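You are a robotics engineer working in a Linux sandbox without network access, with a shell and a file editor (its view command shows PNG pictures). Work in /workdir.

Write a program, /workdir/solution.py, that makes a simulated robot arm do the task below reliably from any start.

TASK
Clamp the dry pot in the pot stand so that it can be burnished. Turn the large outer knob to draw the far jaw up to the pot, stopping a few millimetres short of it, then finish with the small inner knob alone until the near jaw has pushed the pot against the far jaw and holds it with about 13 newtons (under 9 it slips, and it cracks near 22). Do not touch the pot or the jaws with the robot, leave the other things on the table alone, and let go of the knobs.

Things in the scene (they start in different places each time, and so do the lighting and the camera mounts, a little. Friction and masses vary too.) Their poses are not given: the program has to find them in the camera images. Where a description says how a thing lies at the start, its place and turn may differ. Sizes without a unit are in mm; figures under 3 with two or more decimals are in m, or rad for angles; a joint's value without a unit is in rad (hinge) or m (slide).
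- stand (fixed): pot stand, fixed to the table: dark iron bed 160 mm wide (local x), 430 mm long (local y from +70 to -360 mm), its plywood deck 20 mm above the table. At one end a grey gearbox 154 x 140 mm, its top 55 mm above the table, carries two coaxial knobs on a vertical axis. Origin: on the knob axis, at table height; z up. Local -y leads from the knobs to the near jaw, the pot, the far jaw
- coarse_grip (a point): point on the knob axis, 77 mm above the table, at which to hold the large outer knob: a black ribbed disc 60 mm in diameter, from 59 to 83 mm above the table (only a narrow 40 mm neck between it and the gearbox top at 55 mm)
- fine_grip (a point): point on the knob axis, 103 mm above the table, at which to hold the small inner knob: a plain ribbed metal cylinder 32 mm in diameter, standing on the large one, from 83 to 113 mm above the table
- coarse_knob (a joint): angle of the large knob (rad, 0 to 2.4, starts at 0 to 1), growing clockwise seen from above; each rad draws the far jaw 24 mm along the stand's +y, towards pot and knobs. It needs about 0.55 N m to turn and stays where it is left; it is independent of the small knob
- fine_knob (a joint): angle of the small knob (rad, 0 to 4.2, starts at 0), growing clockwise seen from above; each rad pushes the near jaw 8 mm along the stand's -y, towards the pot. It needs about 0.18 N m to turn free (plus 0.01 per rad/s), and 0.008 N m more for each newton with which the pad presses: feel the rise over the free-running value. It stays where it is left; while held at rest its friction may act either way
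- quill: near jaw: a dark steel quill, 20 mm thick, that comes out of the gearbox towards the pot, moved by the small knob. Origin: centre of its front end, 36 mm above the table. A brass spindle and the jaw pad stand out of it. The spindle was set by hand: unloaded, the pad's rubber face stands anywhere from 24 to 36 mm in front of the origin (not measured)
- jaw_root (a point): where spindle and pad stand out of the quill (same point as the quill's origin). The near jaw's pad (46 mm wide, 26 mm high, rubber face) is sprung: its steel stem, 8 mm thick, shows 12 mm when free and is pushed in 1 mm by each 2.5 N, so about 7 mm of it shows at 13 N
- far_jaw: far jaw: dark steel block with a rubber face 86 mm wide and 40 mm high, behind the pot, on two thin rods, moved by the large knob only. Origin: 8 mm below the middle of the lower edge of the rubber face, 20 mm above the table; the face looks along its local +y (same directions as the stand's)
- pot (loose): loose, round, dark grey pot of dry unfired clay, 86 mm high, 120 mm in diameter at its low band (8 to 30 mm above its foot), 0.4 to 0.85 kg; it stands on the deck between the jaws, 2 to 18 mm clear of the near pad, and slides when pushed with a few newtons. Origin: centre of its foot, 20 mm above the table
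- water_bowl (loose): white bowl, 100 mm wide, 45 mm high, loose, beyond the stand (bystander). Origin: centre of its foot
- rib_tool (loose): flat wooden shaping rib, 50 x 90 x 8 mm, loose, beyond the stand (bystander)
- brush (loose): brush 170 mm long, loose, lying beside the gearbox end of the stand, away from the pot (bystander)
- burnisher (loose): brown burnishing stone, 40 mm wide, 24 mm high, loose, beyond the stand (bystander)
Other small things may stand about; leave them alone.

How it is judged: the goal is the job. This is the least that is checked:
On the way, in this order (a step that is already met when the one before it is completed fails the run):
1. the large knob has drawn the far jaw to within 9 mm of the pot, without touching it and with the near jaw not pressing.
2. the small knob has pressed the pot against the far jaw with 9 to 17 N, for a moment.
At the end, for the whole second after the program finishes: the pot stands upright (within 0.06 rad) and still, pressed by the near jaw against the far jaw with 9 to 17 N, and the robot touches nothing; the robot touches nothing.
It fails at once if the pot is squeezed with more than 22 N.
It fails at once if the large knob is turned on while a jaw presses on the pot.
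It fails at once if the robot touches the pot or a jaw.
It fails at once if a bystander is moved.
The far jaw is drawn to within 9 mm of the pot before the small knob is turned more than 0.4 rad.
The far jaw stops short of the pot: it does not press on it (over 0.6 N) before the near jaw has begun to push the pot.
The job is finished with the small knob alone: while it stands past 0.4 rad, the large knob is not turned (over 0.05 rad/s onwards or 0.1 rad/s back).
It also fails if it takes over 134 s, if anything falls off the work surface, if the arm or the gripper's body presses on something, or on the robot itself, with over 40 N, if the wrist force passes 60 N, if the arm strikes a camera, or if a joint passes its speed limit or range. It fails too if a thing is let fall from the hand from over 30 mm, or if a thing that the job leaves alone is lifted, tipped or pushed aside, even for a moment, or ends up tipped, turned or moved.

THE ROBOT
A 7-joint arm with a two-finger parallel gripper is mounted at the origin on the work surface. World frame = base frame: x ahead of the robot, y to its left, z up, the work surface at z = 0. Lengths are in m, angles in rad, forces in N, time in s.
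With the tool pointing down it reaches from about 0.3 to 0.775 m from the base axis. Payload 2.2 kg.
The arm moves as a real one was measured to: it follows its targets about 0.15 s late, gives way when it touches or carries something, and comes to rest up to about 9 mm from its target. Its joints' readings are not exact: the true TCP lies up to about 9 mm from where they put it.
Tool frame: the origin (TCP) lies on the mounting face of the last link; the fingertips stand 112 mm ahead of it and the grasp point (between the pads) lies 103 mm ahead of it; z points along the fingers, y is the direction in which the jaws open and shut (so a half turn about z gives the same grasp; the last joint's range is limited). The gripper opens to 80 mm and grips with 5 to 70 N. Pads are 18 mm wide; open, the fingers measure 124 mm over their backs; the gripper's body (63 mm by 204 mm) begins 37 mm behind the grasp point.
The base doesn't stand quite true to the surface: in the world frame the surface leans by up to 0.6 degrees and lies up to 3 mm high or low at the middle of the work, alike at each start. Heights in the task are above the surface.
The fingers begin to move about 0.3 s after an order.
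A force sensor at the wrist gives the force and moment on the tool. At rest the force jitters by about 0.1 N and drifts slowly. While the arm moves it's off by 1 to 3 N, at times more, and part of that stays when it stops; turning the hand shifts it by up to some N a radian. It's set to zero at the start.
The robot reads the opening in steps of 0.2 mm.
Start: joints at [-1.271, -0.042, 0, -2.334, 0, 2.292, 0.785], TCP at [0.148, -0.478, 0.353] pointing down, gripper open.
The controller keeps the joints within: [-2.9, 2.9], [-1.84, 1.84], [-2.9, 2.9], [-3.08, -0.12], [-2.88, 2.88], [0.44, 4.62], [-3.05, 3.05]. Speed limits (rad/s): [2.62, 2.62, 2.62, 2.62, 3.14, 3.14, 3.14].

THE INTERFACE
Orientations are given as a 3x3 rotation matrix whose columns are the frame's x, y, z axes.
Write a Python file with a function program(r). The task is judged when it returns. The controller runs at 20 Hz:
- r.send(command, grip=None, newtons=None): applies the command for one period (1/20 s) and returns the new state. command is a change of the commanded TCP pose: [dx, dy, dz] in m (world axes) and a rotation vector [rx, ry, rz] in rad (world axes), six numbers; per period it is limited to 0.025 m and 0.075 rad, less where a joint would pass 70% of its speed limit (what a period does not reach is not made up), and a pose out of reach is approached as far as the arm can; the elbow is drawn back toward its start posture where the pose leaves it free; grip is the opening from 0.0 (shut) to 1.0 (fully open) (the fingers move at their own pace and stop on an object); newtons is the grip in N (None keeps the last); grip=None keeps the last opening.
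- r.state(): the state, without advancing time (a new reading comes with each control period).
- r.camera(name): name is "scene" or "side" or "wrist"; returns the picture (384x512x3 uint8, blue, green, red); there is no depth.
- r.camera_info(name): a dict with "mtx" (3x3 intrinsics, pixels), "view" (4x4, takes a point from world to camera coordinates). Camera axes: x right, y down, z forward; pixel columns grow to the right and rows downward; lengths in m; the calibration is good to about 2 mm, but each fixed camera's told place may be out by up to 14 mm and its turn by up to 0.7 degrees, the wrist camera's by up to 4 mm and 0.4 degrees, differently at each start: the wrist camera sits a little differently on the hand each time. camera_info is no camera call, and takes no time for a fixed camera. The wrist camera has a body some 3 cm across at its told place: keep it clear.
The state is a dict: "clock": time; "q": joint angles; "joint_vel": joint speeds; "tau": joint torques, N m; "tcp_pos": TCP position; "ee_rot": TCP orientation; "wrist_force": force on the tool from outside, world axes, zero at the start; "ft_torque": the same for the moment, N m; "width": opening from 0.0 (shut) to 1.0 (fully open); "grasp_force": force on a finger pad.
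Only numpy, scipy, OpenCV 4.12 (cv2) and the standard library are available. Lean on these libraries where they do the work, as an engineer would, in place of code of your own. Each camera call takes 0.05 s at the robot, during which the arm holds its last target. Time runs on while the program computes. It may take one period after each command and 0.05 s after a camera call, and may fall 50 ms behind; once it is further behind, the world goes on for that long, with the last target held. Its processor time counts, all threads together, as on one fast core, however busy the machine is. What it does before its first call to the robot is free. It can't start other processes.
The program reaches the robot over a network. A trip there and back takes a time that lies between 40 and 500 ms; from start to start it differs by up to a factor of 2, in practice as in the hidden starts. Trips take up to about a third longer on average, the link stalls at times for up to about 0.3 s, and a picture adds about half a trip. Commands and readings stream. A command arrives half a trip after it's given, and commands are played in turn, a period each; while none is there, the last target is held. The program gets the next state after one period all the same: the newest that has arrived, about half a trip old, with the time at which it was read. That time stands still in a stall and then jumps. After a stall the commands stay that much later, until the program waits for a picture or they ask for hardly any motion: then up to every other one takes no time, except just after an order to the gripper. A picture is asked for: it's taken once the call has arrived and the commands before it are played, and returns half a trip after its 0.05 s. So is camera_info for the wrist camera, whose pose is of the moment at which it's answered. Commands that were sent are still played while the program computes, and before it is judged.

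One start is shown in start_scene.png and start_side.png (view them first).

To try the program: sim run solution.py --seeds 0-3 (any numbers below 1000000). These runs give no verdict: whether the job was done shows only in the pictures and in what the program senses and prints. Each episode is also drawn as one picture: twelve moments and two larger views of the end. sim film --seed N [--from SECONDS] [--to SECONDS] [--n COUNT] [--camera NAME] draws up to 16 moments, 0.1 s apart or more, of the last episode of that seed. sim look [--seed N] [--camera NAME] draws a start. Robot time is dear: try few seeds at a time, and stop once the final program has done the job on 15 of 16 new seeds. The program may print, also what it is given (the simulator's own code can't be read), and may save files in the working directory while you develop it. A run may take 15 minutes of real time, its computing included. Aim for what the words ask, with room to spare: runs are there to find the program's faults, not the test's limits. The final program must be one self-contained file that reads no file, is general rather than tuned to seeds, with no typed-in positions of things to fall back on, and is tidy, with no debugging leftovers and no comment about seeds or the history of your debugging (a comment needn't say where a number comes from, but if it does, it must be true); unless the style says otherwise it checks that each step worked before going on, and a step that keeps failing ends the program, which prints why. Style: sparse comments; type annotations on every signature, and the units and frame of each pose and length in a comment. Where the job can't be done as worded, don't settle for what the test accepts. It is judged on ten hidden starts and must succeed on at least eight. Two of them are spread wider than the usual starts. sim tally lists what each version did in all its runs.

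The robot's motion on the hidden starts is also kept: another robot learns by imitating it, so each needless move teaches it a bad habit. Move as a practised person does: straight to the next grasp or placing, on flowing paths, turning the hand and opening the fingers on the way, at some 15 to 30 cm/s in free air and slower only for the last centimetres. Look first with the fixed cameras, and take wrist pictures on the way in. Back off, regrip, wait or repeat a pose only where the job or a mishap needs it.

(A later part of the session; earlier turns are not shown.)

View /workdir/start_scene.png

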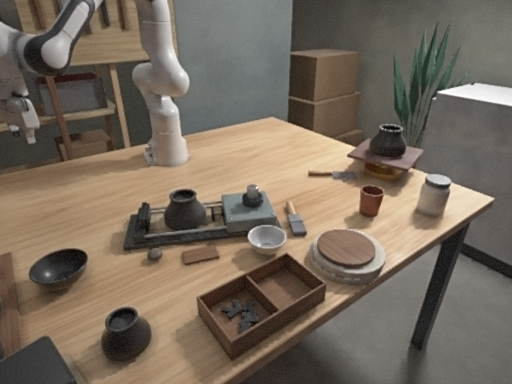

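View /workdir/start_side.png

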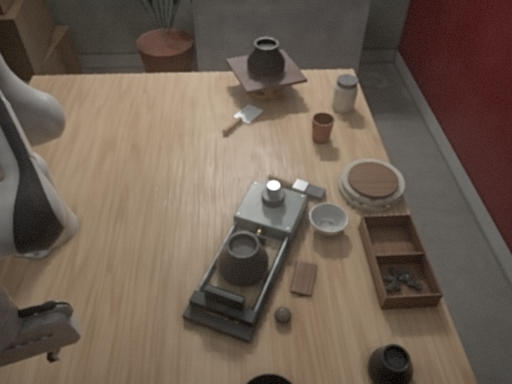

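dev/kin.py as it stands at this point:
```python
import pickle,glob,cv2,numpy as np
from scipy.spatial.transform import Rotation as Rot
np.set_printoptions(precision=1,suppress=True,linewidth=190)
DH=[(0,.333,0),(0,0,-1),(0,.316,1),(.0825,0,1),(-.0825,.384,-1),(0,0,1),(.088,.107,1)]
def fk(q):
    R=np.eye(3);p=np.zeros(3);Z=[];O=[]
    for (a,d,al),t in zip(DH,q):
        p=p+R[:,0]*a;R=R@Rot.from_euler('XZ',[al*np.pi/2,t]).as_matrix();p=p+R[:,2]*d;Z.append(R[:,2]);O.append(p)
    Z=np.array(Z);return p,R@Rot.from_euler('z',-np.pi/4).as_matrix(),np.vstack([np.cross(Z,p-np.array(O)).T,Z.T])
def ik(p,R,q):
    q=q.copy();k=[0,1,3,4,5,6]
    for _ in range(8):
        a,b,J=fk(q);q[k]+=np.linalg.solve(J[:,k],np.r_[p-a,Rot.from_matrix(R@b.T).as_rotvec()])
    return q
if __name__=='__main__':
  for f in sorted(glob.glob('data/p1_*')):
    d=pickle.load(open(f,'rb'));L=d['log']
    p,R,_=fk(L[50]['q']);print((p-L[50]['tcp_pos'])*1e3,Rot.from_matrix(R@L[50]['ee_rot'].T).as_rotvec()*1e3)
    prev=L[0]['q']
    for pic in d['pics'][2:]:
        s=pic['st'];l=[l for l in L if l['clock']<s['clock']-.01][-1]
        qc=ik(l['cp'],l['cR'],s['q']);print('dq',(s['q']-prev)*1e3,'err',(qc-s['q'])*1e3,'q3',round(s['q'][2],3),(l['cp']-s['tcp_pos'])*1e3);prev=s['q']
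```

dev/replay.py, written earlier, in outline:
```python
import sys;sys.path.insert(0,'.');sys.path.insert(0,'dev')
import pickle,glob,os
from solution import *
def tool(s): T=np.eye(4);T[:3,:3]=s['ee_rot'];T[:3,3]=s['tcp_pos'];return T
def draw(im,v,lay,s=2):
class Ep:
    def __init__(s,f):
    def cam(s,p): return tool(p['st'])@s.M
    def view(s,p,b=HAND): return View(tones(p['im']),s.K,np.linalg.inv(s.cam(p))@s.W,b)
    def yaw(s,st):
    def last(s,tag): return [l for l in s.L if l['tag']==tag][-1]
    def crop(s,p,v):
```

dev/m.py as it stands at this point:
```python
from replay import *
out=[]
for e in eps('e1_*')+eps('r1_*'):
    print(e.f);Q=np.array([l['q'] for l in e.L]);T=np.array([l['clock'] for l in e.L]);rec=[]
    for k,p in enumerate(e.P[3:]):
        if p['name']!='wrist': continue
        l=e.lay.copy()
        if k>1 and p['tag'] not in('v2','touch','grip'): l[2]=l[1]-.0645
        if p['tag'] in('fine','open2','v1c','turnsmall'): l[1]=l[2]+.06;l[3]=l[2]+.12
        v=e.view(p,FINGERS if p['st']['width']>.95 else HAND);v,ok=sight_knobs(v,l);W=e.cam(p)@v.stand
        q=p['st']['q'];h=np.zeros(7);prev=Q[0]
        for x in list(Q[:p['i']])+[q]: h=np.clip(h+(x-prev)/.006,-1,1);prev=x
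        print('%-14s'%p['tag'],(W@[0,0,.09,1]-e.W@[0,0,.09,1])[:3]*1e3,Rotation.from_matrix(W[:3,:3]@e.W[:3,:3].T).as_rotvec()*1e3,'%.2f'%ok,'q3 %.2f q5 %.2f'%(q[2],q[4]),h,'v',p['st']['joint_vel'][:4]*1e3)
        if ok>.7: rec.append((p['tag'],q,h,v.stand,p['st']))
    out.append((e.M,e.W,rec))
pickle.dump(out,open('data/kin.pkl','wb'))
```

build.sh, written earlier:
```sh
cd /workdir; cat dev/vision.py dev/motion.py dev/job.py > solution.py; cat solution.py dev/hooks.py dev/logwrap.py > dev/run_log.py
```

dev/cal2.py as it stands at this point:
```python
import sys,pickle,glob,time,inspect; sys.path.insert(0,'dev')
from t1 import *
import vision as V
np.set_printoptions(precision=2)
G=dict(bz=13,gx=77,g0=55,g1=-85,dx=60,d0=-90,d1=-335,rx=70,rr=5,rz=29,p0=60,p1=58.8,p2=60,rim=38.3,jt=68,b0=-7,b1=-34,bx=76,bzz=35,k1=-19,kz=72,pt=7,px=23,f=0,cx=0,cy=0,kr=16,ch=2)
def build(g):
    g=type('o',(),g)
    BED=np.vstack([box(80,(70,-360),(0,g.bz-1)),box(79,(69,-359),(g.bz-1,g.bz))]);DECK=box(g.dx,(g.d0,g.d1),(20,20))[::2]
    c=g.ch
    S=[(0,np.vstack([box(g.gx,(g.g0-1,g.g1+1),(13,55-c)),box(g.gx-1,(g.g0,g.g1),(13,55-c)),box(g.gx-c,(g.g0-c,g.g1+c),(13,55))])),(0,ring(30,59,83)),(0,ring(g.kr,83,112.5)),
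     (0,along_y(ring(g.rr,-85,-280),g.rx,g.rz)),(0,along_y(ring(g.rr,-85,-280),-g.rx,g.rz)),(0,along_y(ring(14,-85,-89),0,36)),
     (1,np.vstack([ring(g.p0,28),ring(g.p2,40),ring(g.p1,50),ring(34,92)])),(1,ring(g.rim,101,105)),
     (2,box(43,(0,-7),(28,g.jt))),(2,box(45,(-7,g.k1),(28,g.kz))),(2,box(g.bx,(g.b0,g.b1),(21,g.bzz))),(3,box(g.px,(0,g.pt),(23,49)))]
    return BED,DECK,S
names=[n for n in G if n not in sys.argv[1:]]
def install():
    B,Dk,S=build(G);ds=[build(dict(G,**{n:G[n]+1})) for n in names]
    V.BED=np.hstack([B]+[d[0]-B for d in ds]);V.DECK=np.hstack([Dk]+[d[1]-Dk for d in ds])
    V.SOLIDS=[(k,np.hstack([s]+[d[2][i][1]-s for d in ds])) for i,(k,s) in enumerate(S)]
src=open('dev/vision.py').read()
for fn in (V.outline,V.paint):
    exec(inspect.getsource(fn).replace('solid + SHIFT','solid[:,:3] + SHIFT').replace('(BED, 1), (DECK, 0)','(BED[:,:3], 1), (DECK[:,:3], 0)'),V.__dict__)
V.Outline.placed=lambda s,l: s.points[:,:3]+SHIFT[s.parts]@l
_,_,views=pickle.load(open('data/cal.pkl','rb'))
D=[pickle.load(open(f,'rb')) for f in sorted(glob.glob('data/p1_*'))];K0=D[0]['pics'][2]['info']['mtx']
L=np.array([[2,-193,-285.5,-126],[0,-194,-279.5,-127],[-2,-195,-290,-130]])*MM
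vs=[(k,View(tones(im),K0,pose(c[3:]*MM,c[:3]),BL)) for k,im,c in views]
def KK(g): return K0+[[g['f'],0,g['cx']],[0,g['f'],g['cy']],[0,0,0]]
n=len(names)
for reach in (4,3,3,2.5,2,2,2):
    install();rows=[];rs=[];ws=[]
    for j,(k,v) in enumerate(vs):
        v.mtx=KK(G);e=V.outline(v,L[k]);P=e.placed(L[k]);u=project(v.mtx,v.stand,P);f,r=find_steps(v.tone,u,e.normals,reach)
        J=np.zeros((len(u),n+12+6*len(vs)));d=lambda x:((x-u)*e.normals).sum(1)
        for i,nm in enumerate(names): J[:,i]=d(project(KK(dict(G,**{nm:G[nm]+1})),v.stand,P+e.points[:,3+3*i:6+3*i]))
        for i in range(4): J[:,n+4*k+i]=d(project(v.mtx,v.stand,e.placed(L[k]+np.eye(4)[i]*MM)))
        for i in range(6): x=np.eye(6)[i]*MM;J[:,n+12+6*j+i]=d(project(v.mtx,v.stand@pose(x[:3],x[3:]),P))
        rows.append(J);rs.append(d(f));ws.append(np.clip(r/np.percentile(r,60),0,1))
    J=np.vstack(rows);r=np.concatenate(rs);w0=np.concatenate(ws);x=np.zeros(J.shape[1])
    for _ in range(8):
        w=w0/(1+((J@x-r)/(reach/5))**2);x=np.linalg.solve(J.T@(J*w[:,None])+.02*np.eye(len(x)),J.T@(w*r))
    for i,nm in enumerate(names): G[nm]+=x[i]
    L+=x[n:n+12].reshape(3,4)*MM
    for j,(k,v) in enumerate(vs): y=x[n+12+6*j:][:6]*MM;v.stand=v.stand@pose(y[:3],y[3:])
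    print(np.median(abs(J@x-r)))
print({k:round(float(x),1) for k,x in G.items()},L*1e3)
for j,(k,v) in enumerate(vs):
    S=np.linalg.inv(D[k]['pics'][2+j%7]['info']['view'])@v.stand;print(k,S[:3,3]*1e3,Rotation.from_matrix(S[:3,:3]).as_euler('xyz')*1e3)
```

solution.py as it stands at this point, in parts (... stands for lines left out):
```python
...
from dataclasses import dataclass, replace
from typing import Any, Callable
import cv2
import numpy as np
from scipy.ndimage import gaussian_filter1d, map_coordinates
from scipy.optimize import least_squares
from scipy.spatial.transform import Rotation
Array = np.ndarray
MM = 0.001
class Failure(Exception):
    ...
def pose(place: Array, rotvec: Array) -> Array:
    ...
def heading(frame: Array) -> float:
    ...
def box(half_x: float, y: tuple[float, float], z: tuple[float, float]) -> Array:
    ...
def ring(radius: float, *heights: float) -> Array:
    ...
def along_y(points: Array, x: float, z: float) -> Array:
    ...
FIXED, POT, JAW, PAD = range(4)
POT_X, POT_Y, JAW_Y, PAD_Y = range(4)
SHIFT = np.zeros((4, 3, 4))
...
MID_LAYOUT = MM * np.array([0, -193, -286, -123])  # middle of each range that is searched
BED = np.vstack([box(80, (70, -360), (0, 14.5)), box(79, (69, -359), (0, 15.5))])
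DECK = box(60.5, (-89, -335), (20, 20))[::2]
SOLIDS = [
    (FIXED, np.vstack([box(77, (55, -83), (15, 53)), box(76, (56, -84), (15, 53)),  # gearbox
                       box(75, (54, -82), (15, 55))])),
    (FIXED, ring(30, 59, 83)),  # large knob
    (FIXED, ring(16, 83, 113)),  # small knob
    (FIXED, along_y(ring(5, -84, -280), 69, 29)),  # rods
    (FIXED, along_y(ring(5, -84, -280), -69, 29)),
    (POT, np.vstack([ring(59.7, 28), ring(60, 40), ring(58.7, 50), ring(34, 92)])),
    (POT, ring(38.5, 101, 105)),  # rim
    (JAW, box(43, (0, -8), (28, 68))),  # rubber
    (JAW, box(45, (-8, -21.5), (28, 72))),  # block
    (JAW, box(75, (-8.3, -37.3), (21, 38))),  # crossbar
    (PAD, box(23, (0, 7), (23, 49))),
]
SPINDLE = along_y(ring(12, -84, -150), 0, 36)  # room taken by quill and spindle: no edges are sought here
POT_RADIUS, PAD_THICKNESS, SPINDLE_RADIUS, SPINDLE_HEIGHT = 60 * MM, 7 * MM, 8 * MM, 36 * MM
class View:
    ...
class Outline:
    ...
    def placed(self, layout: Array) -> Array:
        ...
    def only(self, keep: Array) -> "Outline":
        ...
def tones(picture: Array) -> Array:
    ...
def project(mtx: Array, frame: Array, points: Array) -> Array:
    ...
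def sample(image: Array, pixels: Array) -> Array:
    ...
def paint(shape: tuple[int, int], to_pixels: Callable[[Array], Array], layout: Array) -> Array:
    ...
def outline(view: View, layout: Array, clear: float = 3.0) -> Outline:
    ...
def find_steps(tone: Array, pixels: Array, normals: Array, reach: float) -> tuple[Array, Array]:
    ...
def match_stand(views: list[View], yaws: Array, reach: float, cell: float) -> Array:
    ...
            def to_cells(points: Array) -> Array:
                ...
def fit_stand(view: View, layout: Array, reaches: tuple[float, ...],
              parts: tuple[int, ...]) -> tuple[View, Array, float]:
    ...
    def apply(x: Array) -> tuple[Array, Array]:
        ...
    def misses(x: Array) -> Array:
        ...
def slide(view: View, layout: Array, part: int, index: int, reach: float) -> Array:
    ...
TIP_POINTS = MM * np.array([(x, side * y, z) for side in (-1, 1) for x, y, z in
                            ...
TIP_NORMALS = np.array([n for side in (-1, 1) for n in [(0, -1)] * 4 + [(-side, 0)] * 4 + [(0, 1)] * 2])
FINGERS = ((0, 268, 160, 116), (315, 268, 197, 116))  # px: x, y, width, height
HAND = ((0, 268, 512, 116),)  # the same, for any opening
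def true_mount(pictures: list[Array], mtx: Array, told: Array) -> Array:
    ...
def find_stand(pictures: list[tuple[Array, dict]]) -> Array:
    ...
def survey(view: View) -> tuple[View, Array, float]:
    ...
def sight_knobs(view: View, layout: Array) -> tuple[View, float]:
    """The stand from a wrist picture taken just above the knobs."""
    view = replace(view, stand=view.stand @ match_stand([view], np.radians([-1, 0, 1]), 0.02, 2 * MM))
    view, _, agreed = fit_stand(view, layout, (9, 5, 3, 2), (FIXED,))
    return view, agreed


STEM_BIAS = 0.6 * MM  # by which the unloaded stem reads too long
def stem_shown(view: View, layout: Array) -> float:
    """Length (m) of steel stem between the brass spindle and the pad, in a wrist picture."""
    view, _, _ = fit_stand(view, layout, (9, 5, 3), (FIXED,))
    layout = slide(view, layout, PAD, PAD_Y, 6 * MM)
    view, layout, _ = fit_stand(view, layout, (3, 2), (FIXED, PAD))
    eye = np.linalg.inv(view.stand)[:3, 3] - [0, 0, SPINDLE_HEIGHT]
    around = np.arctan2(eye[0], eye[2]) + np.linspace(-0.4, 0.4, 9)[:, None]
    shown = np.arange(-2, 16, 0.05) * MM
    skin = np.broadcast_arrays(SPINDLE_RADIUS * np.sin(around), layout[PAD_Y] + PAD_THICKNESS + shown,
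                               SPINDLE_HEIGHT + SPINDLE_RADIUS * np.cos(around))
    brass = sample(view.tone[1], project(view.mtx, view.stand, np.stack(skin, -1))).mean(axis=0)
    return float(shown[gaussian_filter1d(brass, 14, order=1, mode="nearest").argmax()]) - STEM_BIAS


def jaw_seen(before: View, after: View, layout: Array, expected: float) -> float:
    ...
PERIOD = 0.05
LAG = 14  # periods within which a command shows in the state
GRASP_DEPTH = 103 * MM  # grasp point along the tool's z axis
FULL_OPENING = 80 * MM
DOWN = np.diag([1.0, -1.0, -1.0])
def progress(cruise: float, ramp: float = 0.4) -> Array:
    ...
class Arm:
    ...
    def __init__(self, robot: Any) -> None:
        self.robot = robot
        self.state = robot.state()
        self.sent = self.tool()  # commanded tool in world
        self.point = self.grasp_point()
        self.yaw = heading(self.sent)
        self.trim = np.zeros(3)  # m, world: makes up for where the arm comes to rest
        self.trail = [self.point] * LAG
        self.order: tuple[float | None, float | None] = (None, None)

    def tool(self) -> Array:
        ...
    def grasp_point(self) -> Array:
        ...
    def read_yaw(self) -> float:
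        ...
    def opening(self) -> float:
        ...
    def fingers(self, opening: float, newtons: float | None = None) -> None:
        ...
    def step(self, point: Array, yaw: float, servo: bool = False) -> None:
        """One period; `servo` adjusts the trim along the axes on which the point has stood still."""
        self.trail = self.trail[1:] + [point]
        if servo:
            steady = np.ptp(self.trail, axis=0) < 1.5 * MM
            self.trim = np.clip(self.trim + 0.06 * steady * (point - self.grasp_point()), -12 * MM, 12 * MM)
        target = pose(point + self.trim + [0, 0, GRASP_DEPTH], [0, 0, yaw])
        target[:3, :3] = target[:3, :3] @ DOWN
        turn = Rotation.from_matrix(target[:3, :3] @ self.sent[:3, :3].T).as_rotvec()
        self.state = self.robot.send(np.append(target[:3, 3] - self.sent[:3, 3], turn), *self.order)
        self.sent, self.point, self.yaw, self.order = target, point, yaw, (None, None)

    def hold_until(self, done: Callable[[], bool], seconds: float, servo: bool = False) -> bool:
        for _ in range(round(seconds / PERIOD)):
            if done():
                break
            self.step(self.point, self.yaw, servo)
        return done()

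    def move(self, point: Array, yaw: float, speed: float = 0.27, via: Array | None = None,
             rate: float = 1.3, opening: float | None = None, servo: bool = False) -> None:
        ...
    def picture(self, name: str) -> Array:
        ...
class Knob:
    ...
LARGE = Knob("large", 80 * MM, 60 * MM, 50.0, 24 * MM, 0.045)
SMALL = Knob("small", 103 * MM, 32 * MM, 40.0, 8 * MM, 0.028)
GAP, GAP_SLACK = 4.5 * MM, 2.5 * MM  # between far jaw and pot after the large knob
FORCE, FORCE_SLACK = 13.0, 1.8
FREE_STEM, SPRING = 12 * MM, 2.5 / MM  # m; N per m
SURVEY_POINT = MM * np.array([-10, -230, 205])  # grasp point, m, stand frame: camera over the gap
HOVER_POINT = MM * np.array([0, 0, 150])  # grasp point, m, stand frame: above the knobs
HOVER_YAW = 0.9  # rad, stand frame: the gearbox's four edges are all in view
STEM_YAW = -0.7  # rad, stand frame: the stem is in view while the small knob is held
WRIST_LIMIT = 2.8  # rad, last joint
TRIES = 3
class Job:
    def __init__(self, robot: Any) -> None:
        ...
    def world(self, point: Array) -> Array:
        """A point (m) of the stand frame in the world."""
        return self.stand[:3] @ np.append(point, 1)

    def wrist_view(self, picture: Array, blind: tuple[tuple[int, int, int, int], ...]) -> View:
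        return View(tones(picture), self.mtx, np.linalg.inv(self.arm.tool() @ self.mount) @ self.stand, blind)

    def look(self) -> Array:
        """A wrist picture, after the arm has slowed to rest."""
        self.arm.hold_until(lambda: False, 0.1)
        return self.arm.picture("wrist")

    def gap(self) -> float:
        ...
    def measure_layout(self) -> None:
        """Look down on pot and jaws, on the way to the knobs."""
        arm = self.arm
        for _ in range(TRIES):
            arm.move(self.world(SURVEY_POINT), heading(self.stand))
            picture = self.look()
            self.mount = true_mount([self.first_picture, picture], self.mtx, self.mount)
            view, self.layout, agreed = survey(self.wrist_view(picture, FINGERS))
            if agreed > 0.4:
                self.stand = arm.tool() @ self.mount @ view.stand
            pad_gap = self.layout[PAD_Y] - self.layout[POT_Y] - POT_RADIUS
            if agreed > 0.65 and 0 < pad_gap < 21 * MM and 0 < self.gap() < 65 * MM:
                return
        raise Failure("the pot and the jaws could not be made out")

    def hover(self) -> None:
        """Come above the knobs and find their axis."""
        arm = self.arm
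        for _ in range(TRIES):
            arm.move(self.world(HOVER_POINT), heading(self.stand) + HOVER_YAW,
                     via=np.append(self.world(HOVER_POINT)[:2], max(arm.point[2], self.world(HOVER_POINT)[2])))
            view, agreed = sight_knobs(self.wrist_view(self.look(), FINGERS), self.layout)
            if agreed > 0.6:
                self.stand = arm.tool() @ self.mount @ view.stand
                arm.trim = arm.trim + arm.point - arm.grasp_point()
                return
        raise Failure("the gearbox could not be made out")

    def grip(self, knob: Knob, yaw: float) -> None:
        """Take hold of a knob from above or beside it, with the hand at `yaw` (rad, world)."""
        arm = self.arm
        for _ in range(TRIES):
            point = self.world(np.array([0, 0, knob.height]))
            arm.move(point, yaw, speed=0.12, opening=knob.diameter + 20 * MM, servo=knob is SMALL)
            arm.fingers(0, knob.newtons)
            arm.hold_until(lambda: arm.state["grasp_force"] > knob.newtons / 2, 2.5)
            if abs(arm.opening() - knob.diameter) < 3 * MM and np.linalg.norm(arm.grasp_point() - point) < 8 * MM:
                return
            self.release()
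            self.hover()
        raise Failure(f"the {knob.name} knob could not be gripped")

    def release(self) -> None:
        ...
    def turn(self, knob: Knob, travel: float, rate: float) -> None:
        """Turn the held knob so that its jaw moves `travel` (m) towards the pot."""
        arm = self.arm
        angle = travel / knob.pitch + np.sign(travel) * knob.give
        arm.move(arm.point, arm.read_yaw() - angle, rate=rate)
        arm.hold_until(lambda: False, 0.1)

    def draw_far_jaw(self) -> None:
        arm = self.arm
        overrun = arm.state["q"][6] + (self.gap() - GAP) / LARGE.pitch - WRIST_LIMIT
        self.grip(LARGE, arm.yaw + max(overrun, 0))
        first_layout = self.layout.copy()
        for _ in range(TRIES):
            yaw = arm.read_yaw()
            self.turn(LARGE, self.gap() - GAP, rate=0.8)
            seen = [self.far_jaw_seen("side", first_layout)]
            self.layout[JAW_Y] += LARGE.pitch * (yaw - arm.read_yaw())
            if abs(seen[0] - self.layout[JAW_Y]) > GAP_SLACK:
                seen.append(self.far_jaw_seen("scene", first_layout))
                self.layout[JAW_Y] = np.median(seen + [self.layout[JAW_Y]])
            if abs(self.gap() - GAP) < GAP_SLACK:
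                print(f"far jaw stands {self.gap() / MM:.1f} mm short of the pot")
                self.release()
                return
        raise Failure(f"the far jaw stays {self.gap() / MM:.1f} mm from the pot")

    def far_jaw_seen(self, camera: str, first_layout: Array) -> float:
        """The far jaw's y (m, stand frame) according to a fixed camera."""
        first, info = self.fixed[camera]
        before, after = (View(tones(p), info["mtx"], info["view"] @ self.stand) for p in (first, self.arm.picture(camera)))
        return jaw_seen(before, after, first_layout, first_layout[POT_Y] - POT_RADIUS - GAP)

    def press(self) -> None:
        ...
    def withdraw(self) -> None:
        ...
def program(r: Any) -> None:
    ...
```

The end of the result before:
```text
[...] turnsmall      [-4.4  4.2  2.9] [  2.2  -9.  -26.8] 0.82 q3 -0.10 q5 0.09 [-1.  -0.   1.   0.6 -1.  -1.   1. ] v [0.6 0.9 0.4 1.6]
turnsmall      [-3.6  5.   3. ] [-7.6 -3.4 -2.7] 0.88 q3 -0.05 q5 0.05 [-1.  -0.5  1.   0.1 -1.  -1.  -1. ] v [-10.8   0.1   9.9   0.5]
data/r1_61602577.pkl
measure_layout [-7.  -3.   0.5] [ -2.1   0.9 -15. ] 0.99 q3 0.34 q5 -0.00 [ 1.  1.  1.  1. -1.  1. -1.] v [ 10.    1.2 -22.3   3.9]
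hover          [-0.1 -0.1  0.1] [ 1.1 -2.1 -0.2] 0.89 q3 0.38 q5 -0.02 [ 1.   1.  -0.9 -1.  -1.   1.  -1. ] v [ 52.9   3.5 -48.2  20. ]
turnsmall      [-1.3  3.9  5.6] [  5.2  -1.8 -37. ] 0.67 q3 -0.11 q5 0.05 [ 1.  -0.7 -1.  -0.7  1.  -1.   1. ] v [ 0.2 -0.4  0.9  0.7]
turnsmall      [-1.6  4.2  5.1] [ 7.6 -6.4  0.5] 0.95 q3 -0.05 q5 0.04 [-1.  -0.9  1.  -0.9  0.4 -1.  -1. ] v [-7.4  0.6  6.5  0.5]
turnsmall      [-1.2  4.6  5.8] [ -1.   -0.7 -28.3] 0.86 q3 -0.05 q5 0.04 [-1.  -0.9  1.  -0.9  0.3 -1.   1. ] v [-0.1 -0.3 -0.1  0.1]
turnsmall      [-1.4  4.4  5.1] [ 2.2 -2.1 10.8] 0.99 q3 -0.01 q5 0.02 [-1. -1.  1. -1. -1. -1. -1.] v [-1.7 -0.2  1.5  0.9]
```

```bash
cd /workdir; cat > dev/k2.py <<'E'
import sys;sys.path.insert(0,'dev')
from kin import *
from scipy.optimize import least_squares
out=pickle.load(open('data/kin.pkl','rb'))
def H(x): T=np.eye(4);T[:3,:3]=Rot.from_rotvec(x[3:]).as_matrix();T[:3,3]=x[:3];return T
rows=[]
for k,(M,W,rec) in enumerate(out):
    for tag,q,h,vs,st in rec:
        p,R,J=fk(q);T=np.eye(4);T[:3,:3]=R;T[:3,3]=p;S=T@M@vs;kn=(S@[0,0,.09,1])[:3];d=kn-p
        Jk=J.copy();Jk[:3]+=np.cross(J[3:].T,d).T
        y=np.r_[kn-(W@[0,0,.09,1])[:3],Rot.from_matrix(S[:3,:3]@W[:3,:3].T).as_rotvec()]
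        Jm=np.block([[R,np.cross(R.T,d).T],[0*R,R]])
        far=np.linalg.norm(d)>.2
        rows.append((k,tag,y,Jk,h,st['tau'],Jm,st['joint_vel'],1/np.array([1,1,1,6,6,3])/(2 if far else 1)))
n=len(out)
def fit(use,show=False):
    A=[];b=[]
    for k,tag,y,J,h,tau,Jm,v,w in rows:
        E=np.zeros((6,6*n));E[:,6*k:6*k+6]=np.eye(6);Ps=np.zeros((6,7*n));Ps[:,7*k:7*k+7]=-J*5
        blocks=dict(off=-J*15,back=J*h*15,sag=J*tau*.5,mount=-Jm*[3,3,3,10,10,10],per=Ps,vel=(J@v)[:,None]*100)
        A.append(np.hstack([E*100]+[blocks[u] for u in use])*w[:,None]);b.append(y*1e3*w)
    A=np.vstack(A);b=np.concatenate(b);x=np.linalg.solve(A.T@A+.4*np.eye(A.shape[1]),A.T@b);r=(b-A@x).reshape(-1,6)
    print(use,r.std(0).round(2));i=6*n
    for u in use:
        m=blocks[u].shape[1]
        if u!='per': print('   ',u,x[i:i+m]*dict(off=15,back=15,sag=.5,mount=np.array([3,3,3,10,10,10]),vel=100)[u])
        i+=m
np.set_printoptions(precision=2)
for use in ([],['off'],['back'],['back','off'],['back','sag'],['back','off','sag'],['back','off','mount'],['back','off','mount','vel'],['back','off','sag','mount','per']): fit(use)
E
python3 dev/k2.py
```

```text
[] [1.82 1.81 1.27 0.59 0.45 3.2 ]
['off'] [1.19 0.96 0.74 0.81 0.48 3.16]
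    off [-11.59  25.22   4.42  13.94  13.6   -2.91  12.53]
['back'] [1.33 1.58 1.03 0.56 0.47 1.95]
    back [-2.14  2.04 -0.03 -1.34  2.65  1.37  9.29]
['back', 'off'] [1.17 0.84 0.72 0.62 0.55 1.6 ]
    back [-0.86  1.17  0.44 -0.25  0.37  1.94 11.  ]
    off [-11.92  14.54  16.62   2.75  27.81   9.13 -14.34]
['back', 'sag'] [1.24 1.   0.74 0.75 0.49 1.82]
    back [-0.73  0.5   0.75 -1.17  0.27  3.58 10.  ]
    sag [-0.04  0.69 -0.01 -0.05  0.71 -0.26  0.63]
['back', 'off', 'sag'] [1.1  0.79 0.74 0.64 0.58 1.51]
    back [-1.25  1.59  0.23 -0.42 -0.12  2.   10.58]
    off [ -9.59  19.74  23.11  14.68  33.61  14.25 -16.35]
    sag [ 0.36 -0.11 -0.13  0.65  1.17 -0.09  0.64]
['back', 'off', 'mount'] [1.01 0.75 0.67 0.69 0.48 1.57]
    back [-0.85  0.98  0.74  0.38  0.48  2.54 11.07]
    off [-13.31  17.23  20.16   2.54  32.9   10.61 -11.3 ]
    mount [-0.66 -0.27  4.01 -4.01 -2.92 -5.02]
['back', 'off', 'mount', 'vel'] [0.86 0.86 0.75 0.72 0.5  1.28]
    back [-0.99  1.3   0.94  0.68  0.02  1.71  8.48]
    off [ -6.56  20.97  30.18  -0.11  30.91  14.36 -10.57]
    mount [-0.71 -0.11  4.04 -3.55 -2.88 -4.7 ]
    vel [121.91]
['back', 'off', 'sag', 'mount', 'per'] [0.8  0.59 0.67 0.7  0.5  1.51]
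    back [-0.81  1.31  0.56  0.33  0.36  2.81 11.08]
    off [-11.92  21.72  27.49  19.76  38.47  13.1  -10.01]
    sag [ 0.05 -0.1  -0.21  0.79  0.89 -0.26  0.64]
    mount [-0.96 -0.26  3.11 -4.14 -3.28 -4.45]
```

```bash
cd /workdir; python3 - <<'E'
s=open('dev/vision.py').read()
s=s.replace('''    view, _, agreed = fit_stand(view, layout, (9, 5, 3, 2), (FIXED,))''','''    view, _, agreed = fit_stand(view, layout, (14, 9, 5, 3, 2), (FIXED,))''')
s=s.replace('''    view, _, _ = fit_stand(view, layout, (9, 5, 3), (FIXED,))
    layout = slide(view, layout, PAD, PAD_Y, 6 * MM)''','''    view, _ = sight_knobs(view, layout)
    layout = slide(view, layout, PAD, PAD_Y, 6 * MM)''')
open('dev/vision.py','w').write(s)
s=open('dev/motion.py').read()
s=s.replace('''    def hold_until(''','''    def hold(self, seconds: float) -> None:
        for _ in range(round(seconds / PERIOD)):
            self.step(self.point, self.yaw)

    def hold_until(''')
s=s.replace("seconds: float, servo: bool = False) -> bool:","seconds: float) -> bool:").replace("            self.step(self.point, self.yaw, servo)\n        return","            self.step(self.point, self.yaw)\n        return")
s=s.replace('''        self.trail = self.trail[1:] + [point]
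''','''        self.trail = self.trail[1:] + [point]
        self.rising = float(np.clip(self.rising + (point[2] - self.point[2]) / REVERSAL, 0, 1))
        outward = np.append(point[:2] / np.linalg.norm(point[:2]), 0)
        against_friction = self.rising * (RISE_TRIM[0] * outward + [0, 0, RISE_TRIM[1]])
''').replace("pose(point + self.trim + [0","pose(point + self.trim + against_friction + [0")
s=s.replace('''        self.trail = [self.point] * LAG
''','''        self.rising = 0.0  # 0 after going down, 1 after going up
        self.trail = [self.point] * LAG
''')
s=s.replace('''DOWN = ''','''# Joint friction: after rising by REVERSAL the hand has to be sent this much further out and up (m).
REVERSAL, RISE_TRIM = 20 * MM, (-10 * MM, 4 * MM)
DOWN = ''')
open('dev/motion.py','w').write(s)
s=open('dev/job.py').read()
s=s.replace('''        self.arm.hold_until(lambda: False, 0.1)
        return self.arm.picture("wrist")''','''        self.arm.hold(settle)
        return self.arm.picture("wrist")''').replace("def look(self)","def look(self, settle: float)").replace("picture = self.look()","picture = self.look(0.1)").replace("self.look(), FINGERS","self.look(0.35), FINGERS").replace("arm.hold_until(lambda: False, 0.1)","arm.hold(0.2)")
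s=s.replace('''        first_layout = self.layout.copy()
''','''        first_layout, first_hold = self.layout.copy(), arm.tool()
''').replace('''                self.release()
                return
        raise Failure(f"the far''','''                self.centre_on([first_hold, arm.tool()])
                self.release()
                return
        raise Failure(f"the far''')
s=s.replace('''    def far_jaw_seen(''','''    def centre_on(self, holds: list[Array]) -> None:
        """Move the knob axis to midway between the fingers of each hold (tool in world)."""
        axis = self.world(np.array([0, 0, LARGE.height]))
        across = np.array([hold[:2, 1] for hold in holds])
        misses = [hold[:3, 1] @ (hold[:3] @ [0, 0, GRASP_DEPTH, 1] - axis) for hold in holds]
        self.stand[:2, 3] += np.linalg.solve(across.T @ across + 0.1 * np.eye(2), across.T @ misses)

    def far_jaw_seen(''')
open('dev/job.py','w').write(s)
E
cat >> dev/hooks.py <<'E'
_wrap(Job,'centre_on',lambda s,o:(s.stand[:3,3]*1e3,))
E
cat > dev/truth.py <<'E'

_PREFIX='r2'
FORCE_SLACK=100
def _top(s,y):
    a=s.arm;a.robot.tag='top';a.move(s.world(np.array([-.04,y+.01,.16])),heading(s.stand));s.look(.2)
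_w=Job.withdraw
def _w2(s):
    _w(s);_top(s,s.layout[2]+.13)
Job.withdraw=_w2
_d=Job.grip
def _g(s,knob,yaw):
    if knob is SMALL:
        a=s.arm;a.move(s.world(np.array([0,0,.16])),heading(s.stand));_top(s,s.layout[3]+.013);a.robot.tag='free'
        a.move(s.world(np.array([0,0,.16])),heading(s.stand)+STEM_YAW);a.move(s.world(np.array([0,0,.103])),a.yaw,.1);s.look(.2)
    _d(s,knob,yaw)
Job.grip=_g
E
sh dev/build.sh; cat solution.py dev/hooks.py dev/truth.py dev/logwrap.py > dev/run_truth.py;  sim run dev/run_truth.py --seeds 2-7
```

```text
seed 2: ran (30.57 s, 0.58 s of it while the program computed)
  peaks (forces smoothed over 0.04 s; joint_speed as a share of its limit): {'wrist_N': 14.21, 'joint_speed': 0.54}
  printed:
          survey 0.96
      5.2 measure_layout [454.8  83.5   2.3] 0.12 [   0.6 -193.  -279.6 -126.3] gap 26.6
          sight_knobs 0.9
      7.8 hover [460.   92.3   6.4] trim [3.8 0.  0.4]
      9.9 grip err(tool) [-1.4  0.6 -0.9] trim [3.8 0.  0.4] w 58.9 q7 0.03
     12.4 far_jaw_seen gap 4.1
    far jaw stands 4.4 mm short of the pot
     12.4 centre_on [460.2  91.6   6.4]
     21.5 grip err(tool) [ 0.2 -0.3 -0.1] trim [ 5.9  0.7 -2.5] w 31.4 q7 -0.40
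          sight_knobs 0.84
          stem_shown 4.95
    pot is held with 17.6 N
    key 61602577
seed 3: ran (29.67 s, 0.57 s of it while the program computed)
  peaks (forces smoothed over 0.04 s; joint_speed as a share of its limit): {'wrist_N': 14.83, 'joint_speed': 0.49}
  printed:
          survey 0.89
      4.2 measure_layout [560.   52.    1.4] -0.32 [  -3.  -194.4 -294.  -121.7] gap 39.6
          sight_knobs 0.82
      6.4 hover [563.1  55.5   6. ] trim [ 3.  -0.1  1.8]
      8.4 grip err(tool) [-2.6  1.1 -2.5] trim [ 3.  -0.1  1.8] w 58.9 q7 0.42
     11.4 far_jaw_seen gap 3.6
    far jaw stands 4.3 mm short of the pot
     11.4 centre_on [564.3  55.1   6. ]
     20.6 grip err(tool) [-1.5 -0.6  1.1] trim [ 6.   0.5 -2.4] w 31.4 q7 -0.73
          sight_knobs 0.8
          stem_shown 6.1
    pot is held with 14.7 N
    key 62751456
seed 4: ran (30.18 s, 0.61 s of it while the program computed)
  peaks (forces smoothed over 0.04 s; joint_speed as a share of its limit): {'wrist_N': 14.29, 'joint_speed': 0.5}
  printed:
          survey 0.89
      4.5 measure_layout [537.   45.7   3.9] -0.32 [   0.4 -194.1 -285.  -119.7] gap 30.9
          sight_knobs 0.86
      6.9 hover [542.1  47.5   6.4] trim [ 3.1 -0.3  1.8]
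      8.9 grip err(tool) [-2.   0.2 -2.4] trim [ 3.1 -0.3  1.8] w 58.9 q7 0.40
     11.4 far_jaw_seen gap 3.8
    far jaw stands 4.4 mm short of the pot
     11.4 centre_on [542.3  47.4   6.4]
     20.6 grip err(tool) [-1.7 -1.3  1.2] trim [ 6.   0.4 -2.6] w 31.4 q7 -0.95
          sight_knobs 0.8
          stem_shown 5.95
    pot is held with 15.1 N
    key 56921434
seed 5: ran (33.78 s, 0.55 s of it while the program computed)
  peaks (forces smoothed over 0.04 s; joint_speed as a share of its limit): {'wrist_N': 13.81, 'joint_speed': 0.53}
  printed:
          survey 0.92
      5.6 measure_layout [462.5 101.4  -0. ] 0.06 [  -3.5 -194.3 -279.7 -117.3] gap 25.4
          sight_knobs 0.93
      8.1 hover [467.7 106.6   4.6] trim [ 3.2 -0.1  1. ]
     10.3 grip err(tool) [-2.1  1.9 -1.9] trim [ 3.2 -0.1  1. ] w 58.9 q7 0.11
     12.8 far_jaw_seen gap 3.5
    far jaw stands 4.4 mm short of the pot
     12.8 centre_on [469.9 106.9   4.6]
     23.1 grip err(tool) [-1.3 -0.8  1. ] trim [ 5.6  1.  -3. ] w 31.4 q7 -1.56
          sight_knobs 0.82
          stem_shown 4.9
    pot is held with 17.7 N
    key 65772875
seed 6: ran (31.05 s, 0.56 s of it while the program computed)
  peaks (forces smoothed over 0.04 s; joint_speed as a share of its limit): {'wrist_N': 15.87, 'joint_speed': 0.5}
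  printed:
          survey 0.89
      4.9 measure_layout [516.2 107.7   3. ] -0.16 [   4.1 -193.2 -296.5 -124.3] gap 43.4
          sight_knobs 0.91
      7.2 hover [520.4 112.7   7.2] trim [3.2 0.1 1.7]
      9.3 grip err(tool) [-2.2  0.3 -2.5] trim [3.2 0.1 1.7] w 58.9 q7 0.35
     12.6 far_jaw_seen gap 3.3
    far jaw stands 4.3 mm short of the pot
     12.6 centre_on [520.8 112.7   7.2]
     22.0 grip err(tool) [-0.4 -0.3  0.7] trim [ 6.6  1.2 -3. ] w 31.4 q7 -0.32
          sight_knobs 0.76
          stem_shown 7.5
    pot is held with 11.2 N
    key 58119975
seed 7: ran (30.44 s, 0.54 s of it while the program computed)
  peaks (forces smoothed over 0.04 s; joint_speed as a share of its limit): {'wrist_N': 16.53, 'joint_speed': 0.46}
  printed:
          survey 0.88
      4.7 measure_layout [554.1 171.9   3.1] -0.34 [  -1.5 -192.3 -286.4 -118.6] gap 34.0
          sight_knobs 0.79
      7.0 hover [558.6 173.4   8. ] trim [2.4 0.6 2.7]
      9.0 grip err(tool) [-2.6 -0.8 -3. ] trim [2.4 0.6 2.7] w 58.9 q7 0.65
     11.7 far_jaw_seen gap 3.2
    far jaw stands 4.4 mm short of the pot
     11.7 centre_on [557.9 173.8   8. ]
     20.9 grip err(tool) [-1.4 -1.   1. ] trim [ 5.9  2.  -2.4] w 31.4 q7 -0.62
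          sight_knobs 0.78
          stem_shown 6.0
    pot is held with 15.0 N
    key 60366350
seed 2 drawn, picture: /workdir/pics/film_23_2.png
seed 3 drawn, picture: /workdir/pics/film_23_3.png
seed 4 drawn, picture: /workdir/pics/film_23_4.png
seed 5 drawn, picture: /workdir/pics/film_23_5.png
seed 6 drawn, picture: /workdir/pics/film_23_6.png
seed 7 drawn, picture: /workdir/pics/film_23_7.png
6 run
```

```bash
cd /workdir; cat > dev/m.py <<'E'
from replay import *
rows=[];R=[]
for e in eps('r2_*'):
    l0=e.lay.copy();l0[2]=l0[1]-.0645;l=l0.copy();l[1]=l[2]+.06;l[3]=l[2]+.12;row=[];y0=e.yaw(e.last('gripsmall'))
    P=[p for p in e.P[5:] if p['name']=='wrist'];o=[];rec=[]
    for p,ll in zip([P[0],P[3],P[1],P[2]],(l0,l,l0,l)):
        v0=e.view(p,FINGERS if p['st']['width']>.95 else HAND);v,ok=sight_knobs(v0,ll);l2=slide(v,ll,POT,POT_Y,.004);l2=slide(v,l2,PAD,PAD_Y,.006);v,l3,_=fit_stand(v,l2,(3,2),(0,1,3))
        s=stem_shown(v0,ll)*1e3;o.append('[pot %.1f pad %.1f stem %.1f brass %.1f]'%(l3[1]*1e3,l3[3]*1e3,s,l3[3]*1e3+7.6+s));row.append(e.crop(p,v)[40:310]);rec.append((p['im'],v,l3))
    a=y0-e.yaw(P[2]['st']);print(e.f[8:12],e.lay*1e3,'turn %.1fmm'%(8*a),*o);rows.append(np.hstack(row));R.append((e.f,e.lay,a,rec))
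cv2.imwrite('pics/a.png',np.vstack(rows));pickle.dump(R,open('data/stem.pkl','wb'))
E
python3 dev/m.py
```

View /workdir/pics/a.png

```text
6275 [  -3.  -194.4 -294.  -121.7] turn 22.2mm [pot -194.5 pad -121.9 stem 12.1 brass -102.2] [pot -197.8 pad -139.1 stem 6.7 brass -124.9] [pot -195.0 pad -121.0 stem 11.9 brass -101.5] [pot -196.4 pad -137.0 stem 6.1 brass -123.3]
5692 [   0.4 -194.1 -285.  -119.7] turn 23.9mm [pot -194.7 pad -119.8 stem 12.2 brass -100.0] [pot -198.0 pad -137.9 stem 6.4 brass -123.9] [pot -195.1 pad -118.8 stem 11.9 brass -99.3] [pot -198.1 pad -136.6 stem 6.0 brass -123.1]
6160 [   0.6 -193.  -279.6 -126.3] turn 16.2mm [pot -193.3 pad -127.0 stem 11.4 brass -108.1] [pot -196.4 pad -136.2 stem 4.6 brass -124.0] [pot -193.9 pad -126.7 stem 12.1 brass -107.0] [pot -196.3 pad -135.4 stem 5.0 brass -122.9]
6577 [  -3.5 -194.3 -279.7 -117.3] turn 26.6mm [pot -195.2 pad -118.4 stem 11.7 brass -99.1] [pot -197.9 pad -137.1 stem 4.1 brass -125.5] [pot -195.0 pad -118.2 stem 11.9 brass -98.7] [pot -198.1 pad -137.5 stem 4.9 brass -125.0]
5811 [   4.1 -193.2 -296.5 -124.3] turn 18.4mm [pot -193.3 pad -123.3 stem 11.7 brass -104.1] [pot -196.7 pad -137.3 stem 7.3 brass -122.4] [pot -193.9 pad -123.0 stem 12.0 brass -103.5] [pot -197.6 pad -136.9 stem 7.5 brass -121.8]
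6036 [  -1.5 -192.3 -286.4 -118.6] turn 23.3mm [pot -192.8 pad -118.2 stem 11.6 brass -99.0] [pot -196.2 pad -135.5 stem 5.8 brass -122.2] [pot -193.0 pad -117.6 stem 11.9 brass -98.1] [pot -196.3 pad -135.0 stem 6.0 brass -121.4]
```

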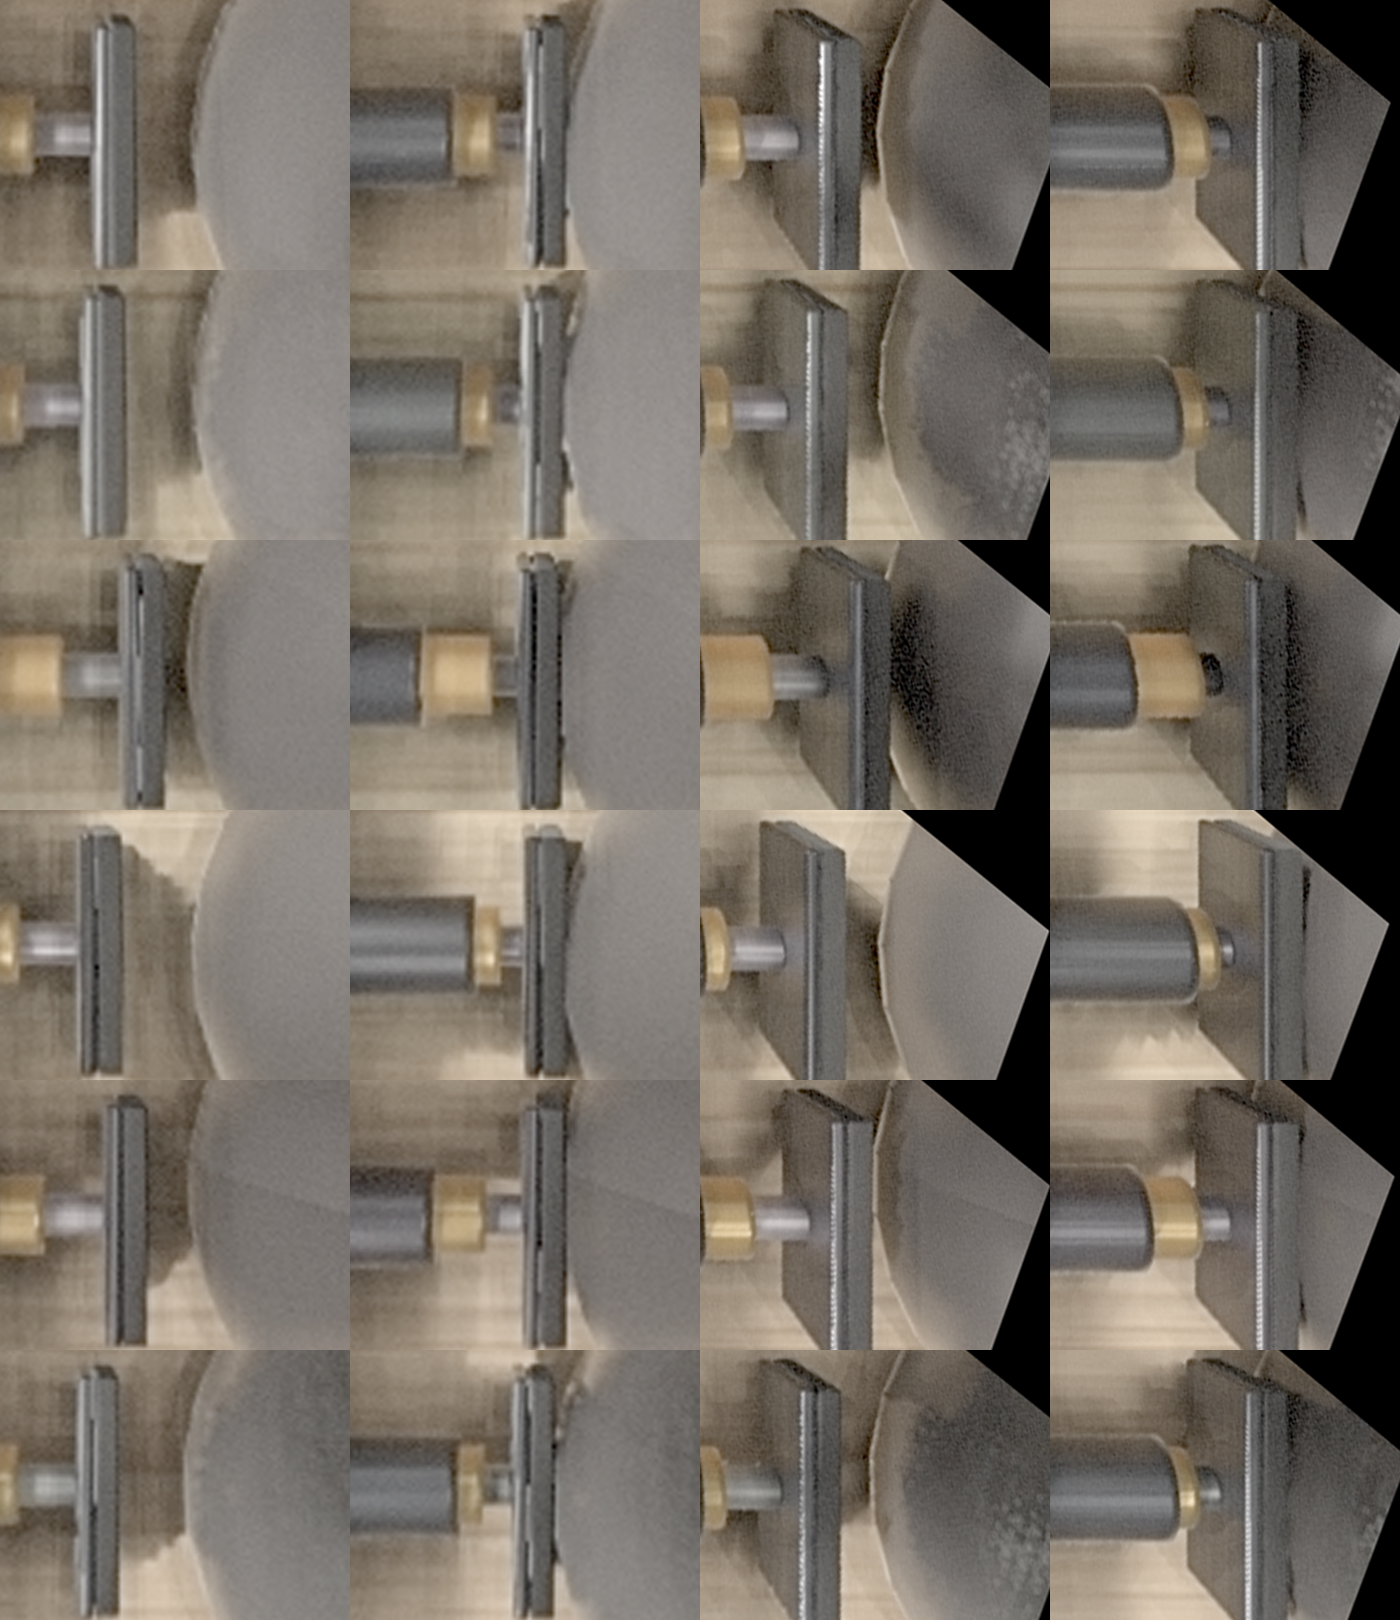

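```bash
cd /workdir; cat > dev/m.py <<'E'
from replay import *
def brass(view,y0,rad,sp,plane):
    eye = np.linalg.inv(view.stand)[:3, 3] - [0, 0, SPINDLE_HEIGHT]
    around = np.arctan2(eye[0], eye[2]) + np.linspace(-sp, sp, 9)[:, None]
    y = y0+np.arange(-5, 5, 0.05) * MM
    skin = np.broadcast_arrays(rad * np.sin(around), y, SPINDLE_HEIGHT + rad * np.cos(around))
    b = sample(plane, project(view.mtx, view.stand, np.stack(skin, -1))).mean(axis=0)
    return y[gaussian_filter1d(b, 14, order=1, mode="nearest").argmax()]*1e3
o=[]
for e,t,st in zip(eps('r2_*'),(-102.2,-100,-108.1,-99.1,-104.1,-99.0),(6.4,6.2,4.8,4.5,7.4,5.9)):
    b=brass(e.v1,e.lay[3]+.019,.004,.5,e.v1.tone[1]);b2=brass(e.v1,e.lay[3]+.019,.006,.3,e.v1.tone[1])
    print('pad err %.1f'%(e.lay[3]*1e3+19.6-t),'brass err %.1f %.1f'%(b-t,b2-t),'stem',st,'stem if brass %.1f'%(st-(b-19.6-e.lay[3]*1e3)),np.linalg.inv(e.v1.stand)[:3,3]*1e3,e.W0[:3,3]*1e3-e.W1[:3,3]*1e3)
    u=project(e.K,e.v1.stand,np.array([0,-.115,.036])).astype(int);o.append(draw(e.P[3]['im'],e.v1,e.lay,6)[6*u[1]-210:6*u[1]+210,6*u[0]-240:6*u[0]+240])
cv2.imwrite('pics/a.png',np.vstack([np.hstack(o[:3]),np.hstack(o[3:])]))
E
python3 dev/m.py
```

View /workdir/pics/a.png

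```text
pad err 0.1 brass err 1.4 0.3 stem 6.4 stem if brass 5.1 [  73.4 -231.6  283.1] [ 8.1  4.8 -1.4]
pad err -0.1 brass err 1.3 0.2 stem 6.2 stem if brass 4.8 [  59.1 -232.2  287.8] [-5.  10.  -3.9]
pad err 1.4 brass err 1.4 0.6 stem 4.8 stem if brass 4.8 [  88.6 -217.2  284.3] [12.8 25.6 -2.3]
pad err 1.4 brass err 1.1 0.0 stem 4.5 stem if brass 4.8 [  62.5 -226.   287. ] [-2.  12.4  0. ]
pad err -0.6 brass err 1.1 0.1 stem 7.4 stem if brass 5.8 [  71.9 -222.8  281.8] [ 3.7 15.8 -3. ]
pad err -0.0 brass err 1.3 0.2 stem 5.9 stem if brass 4.6 [  53.2 -221.8  283.4] [-10.   24.2  -3.1]
```

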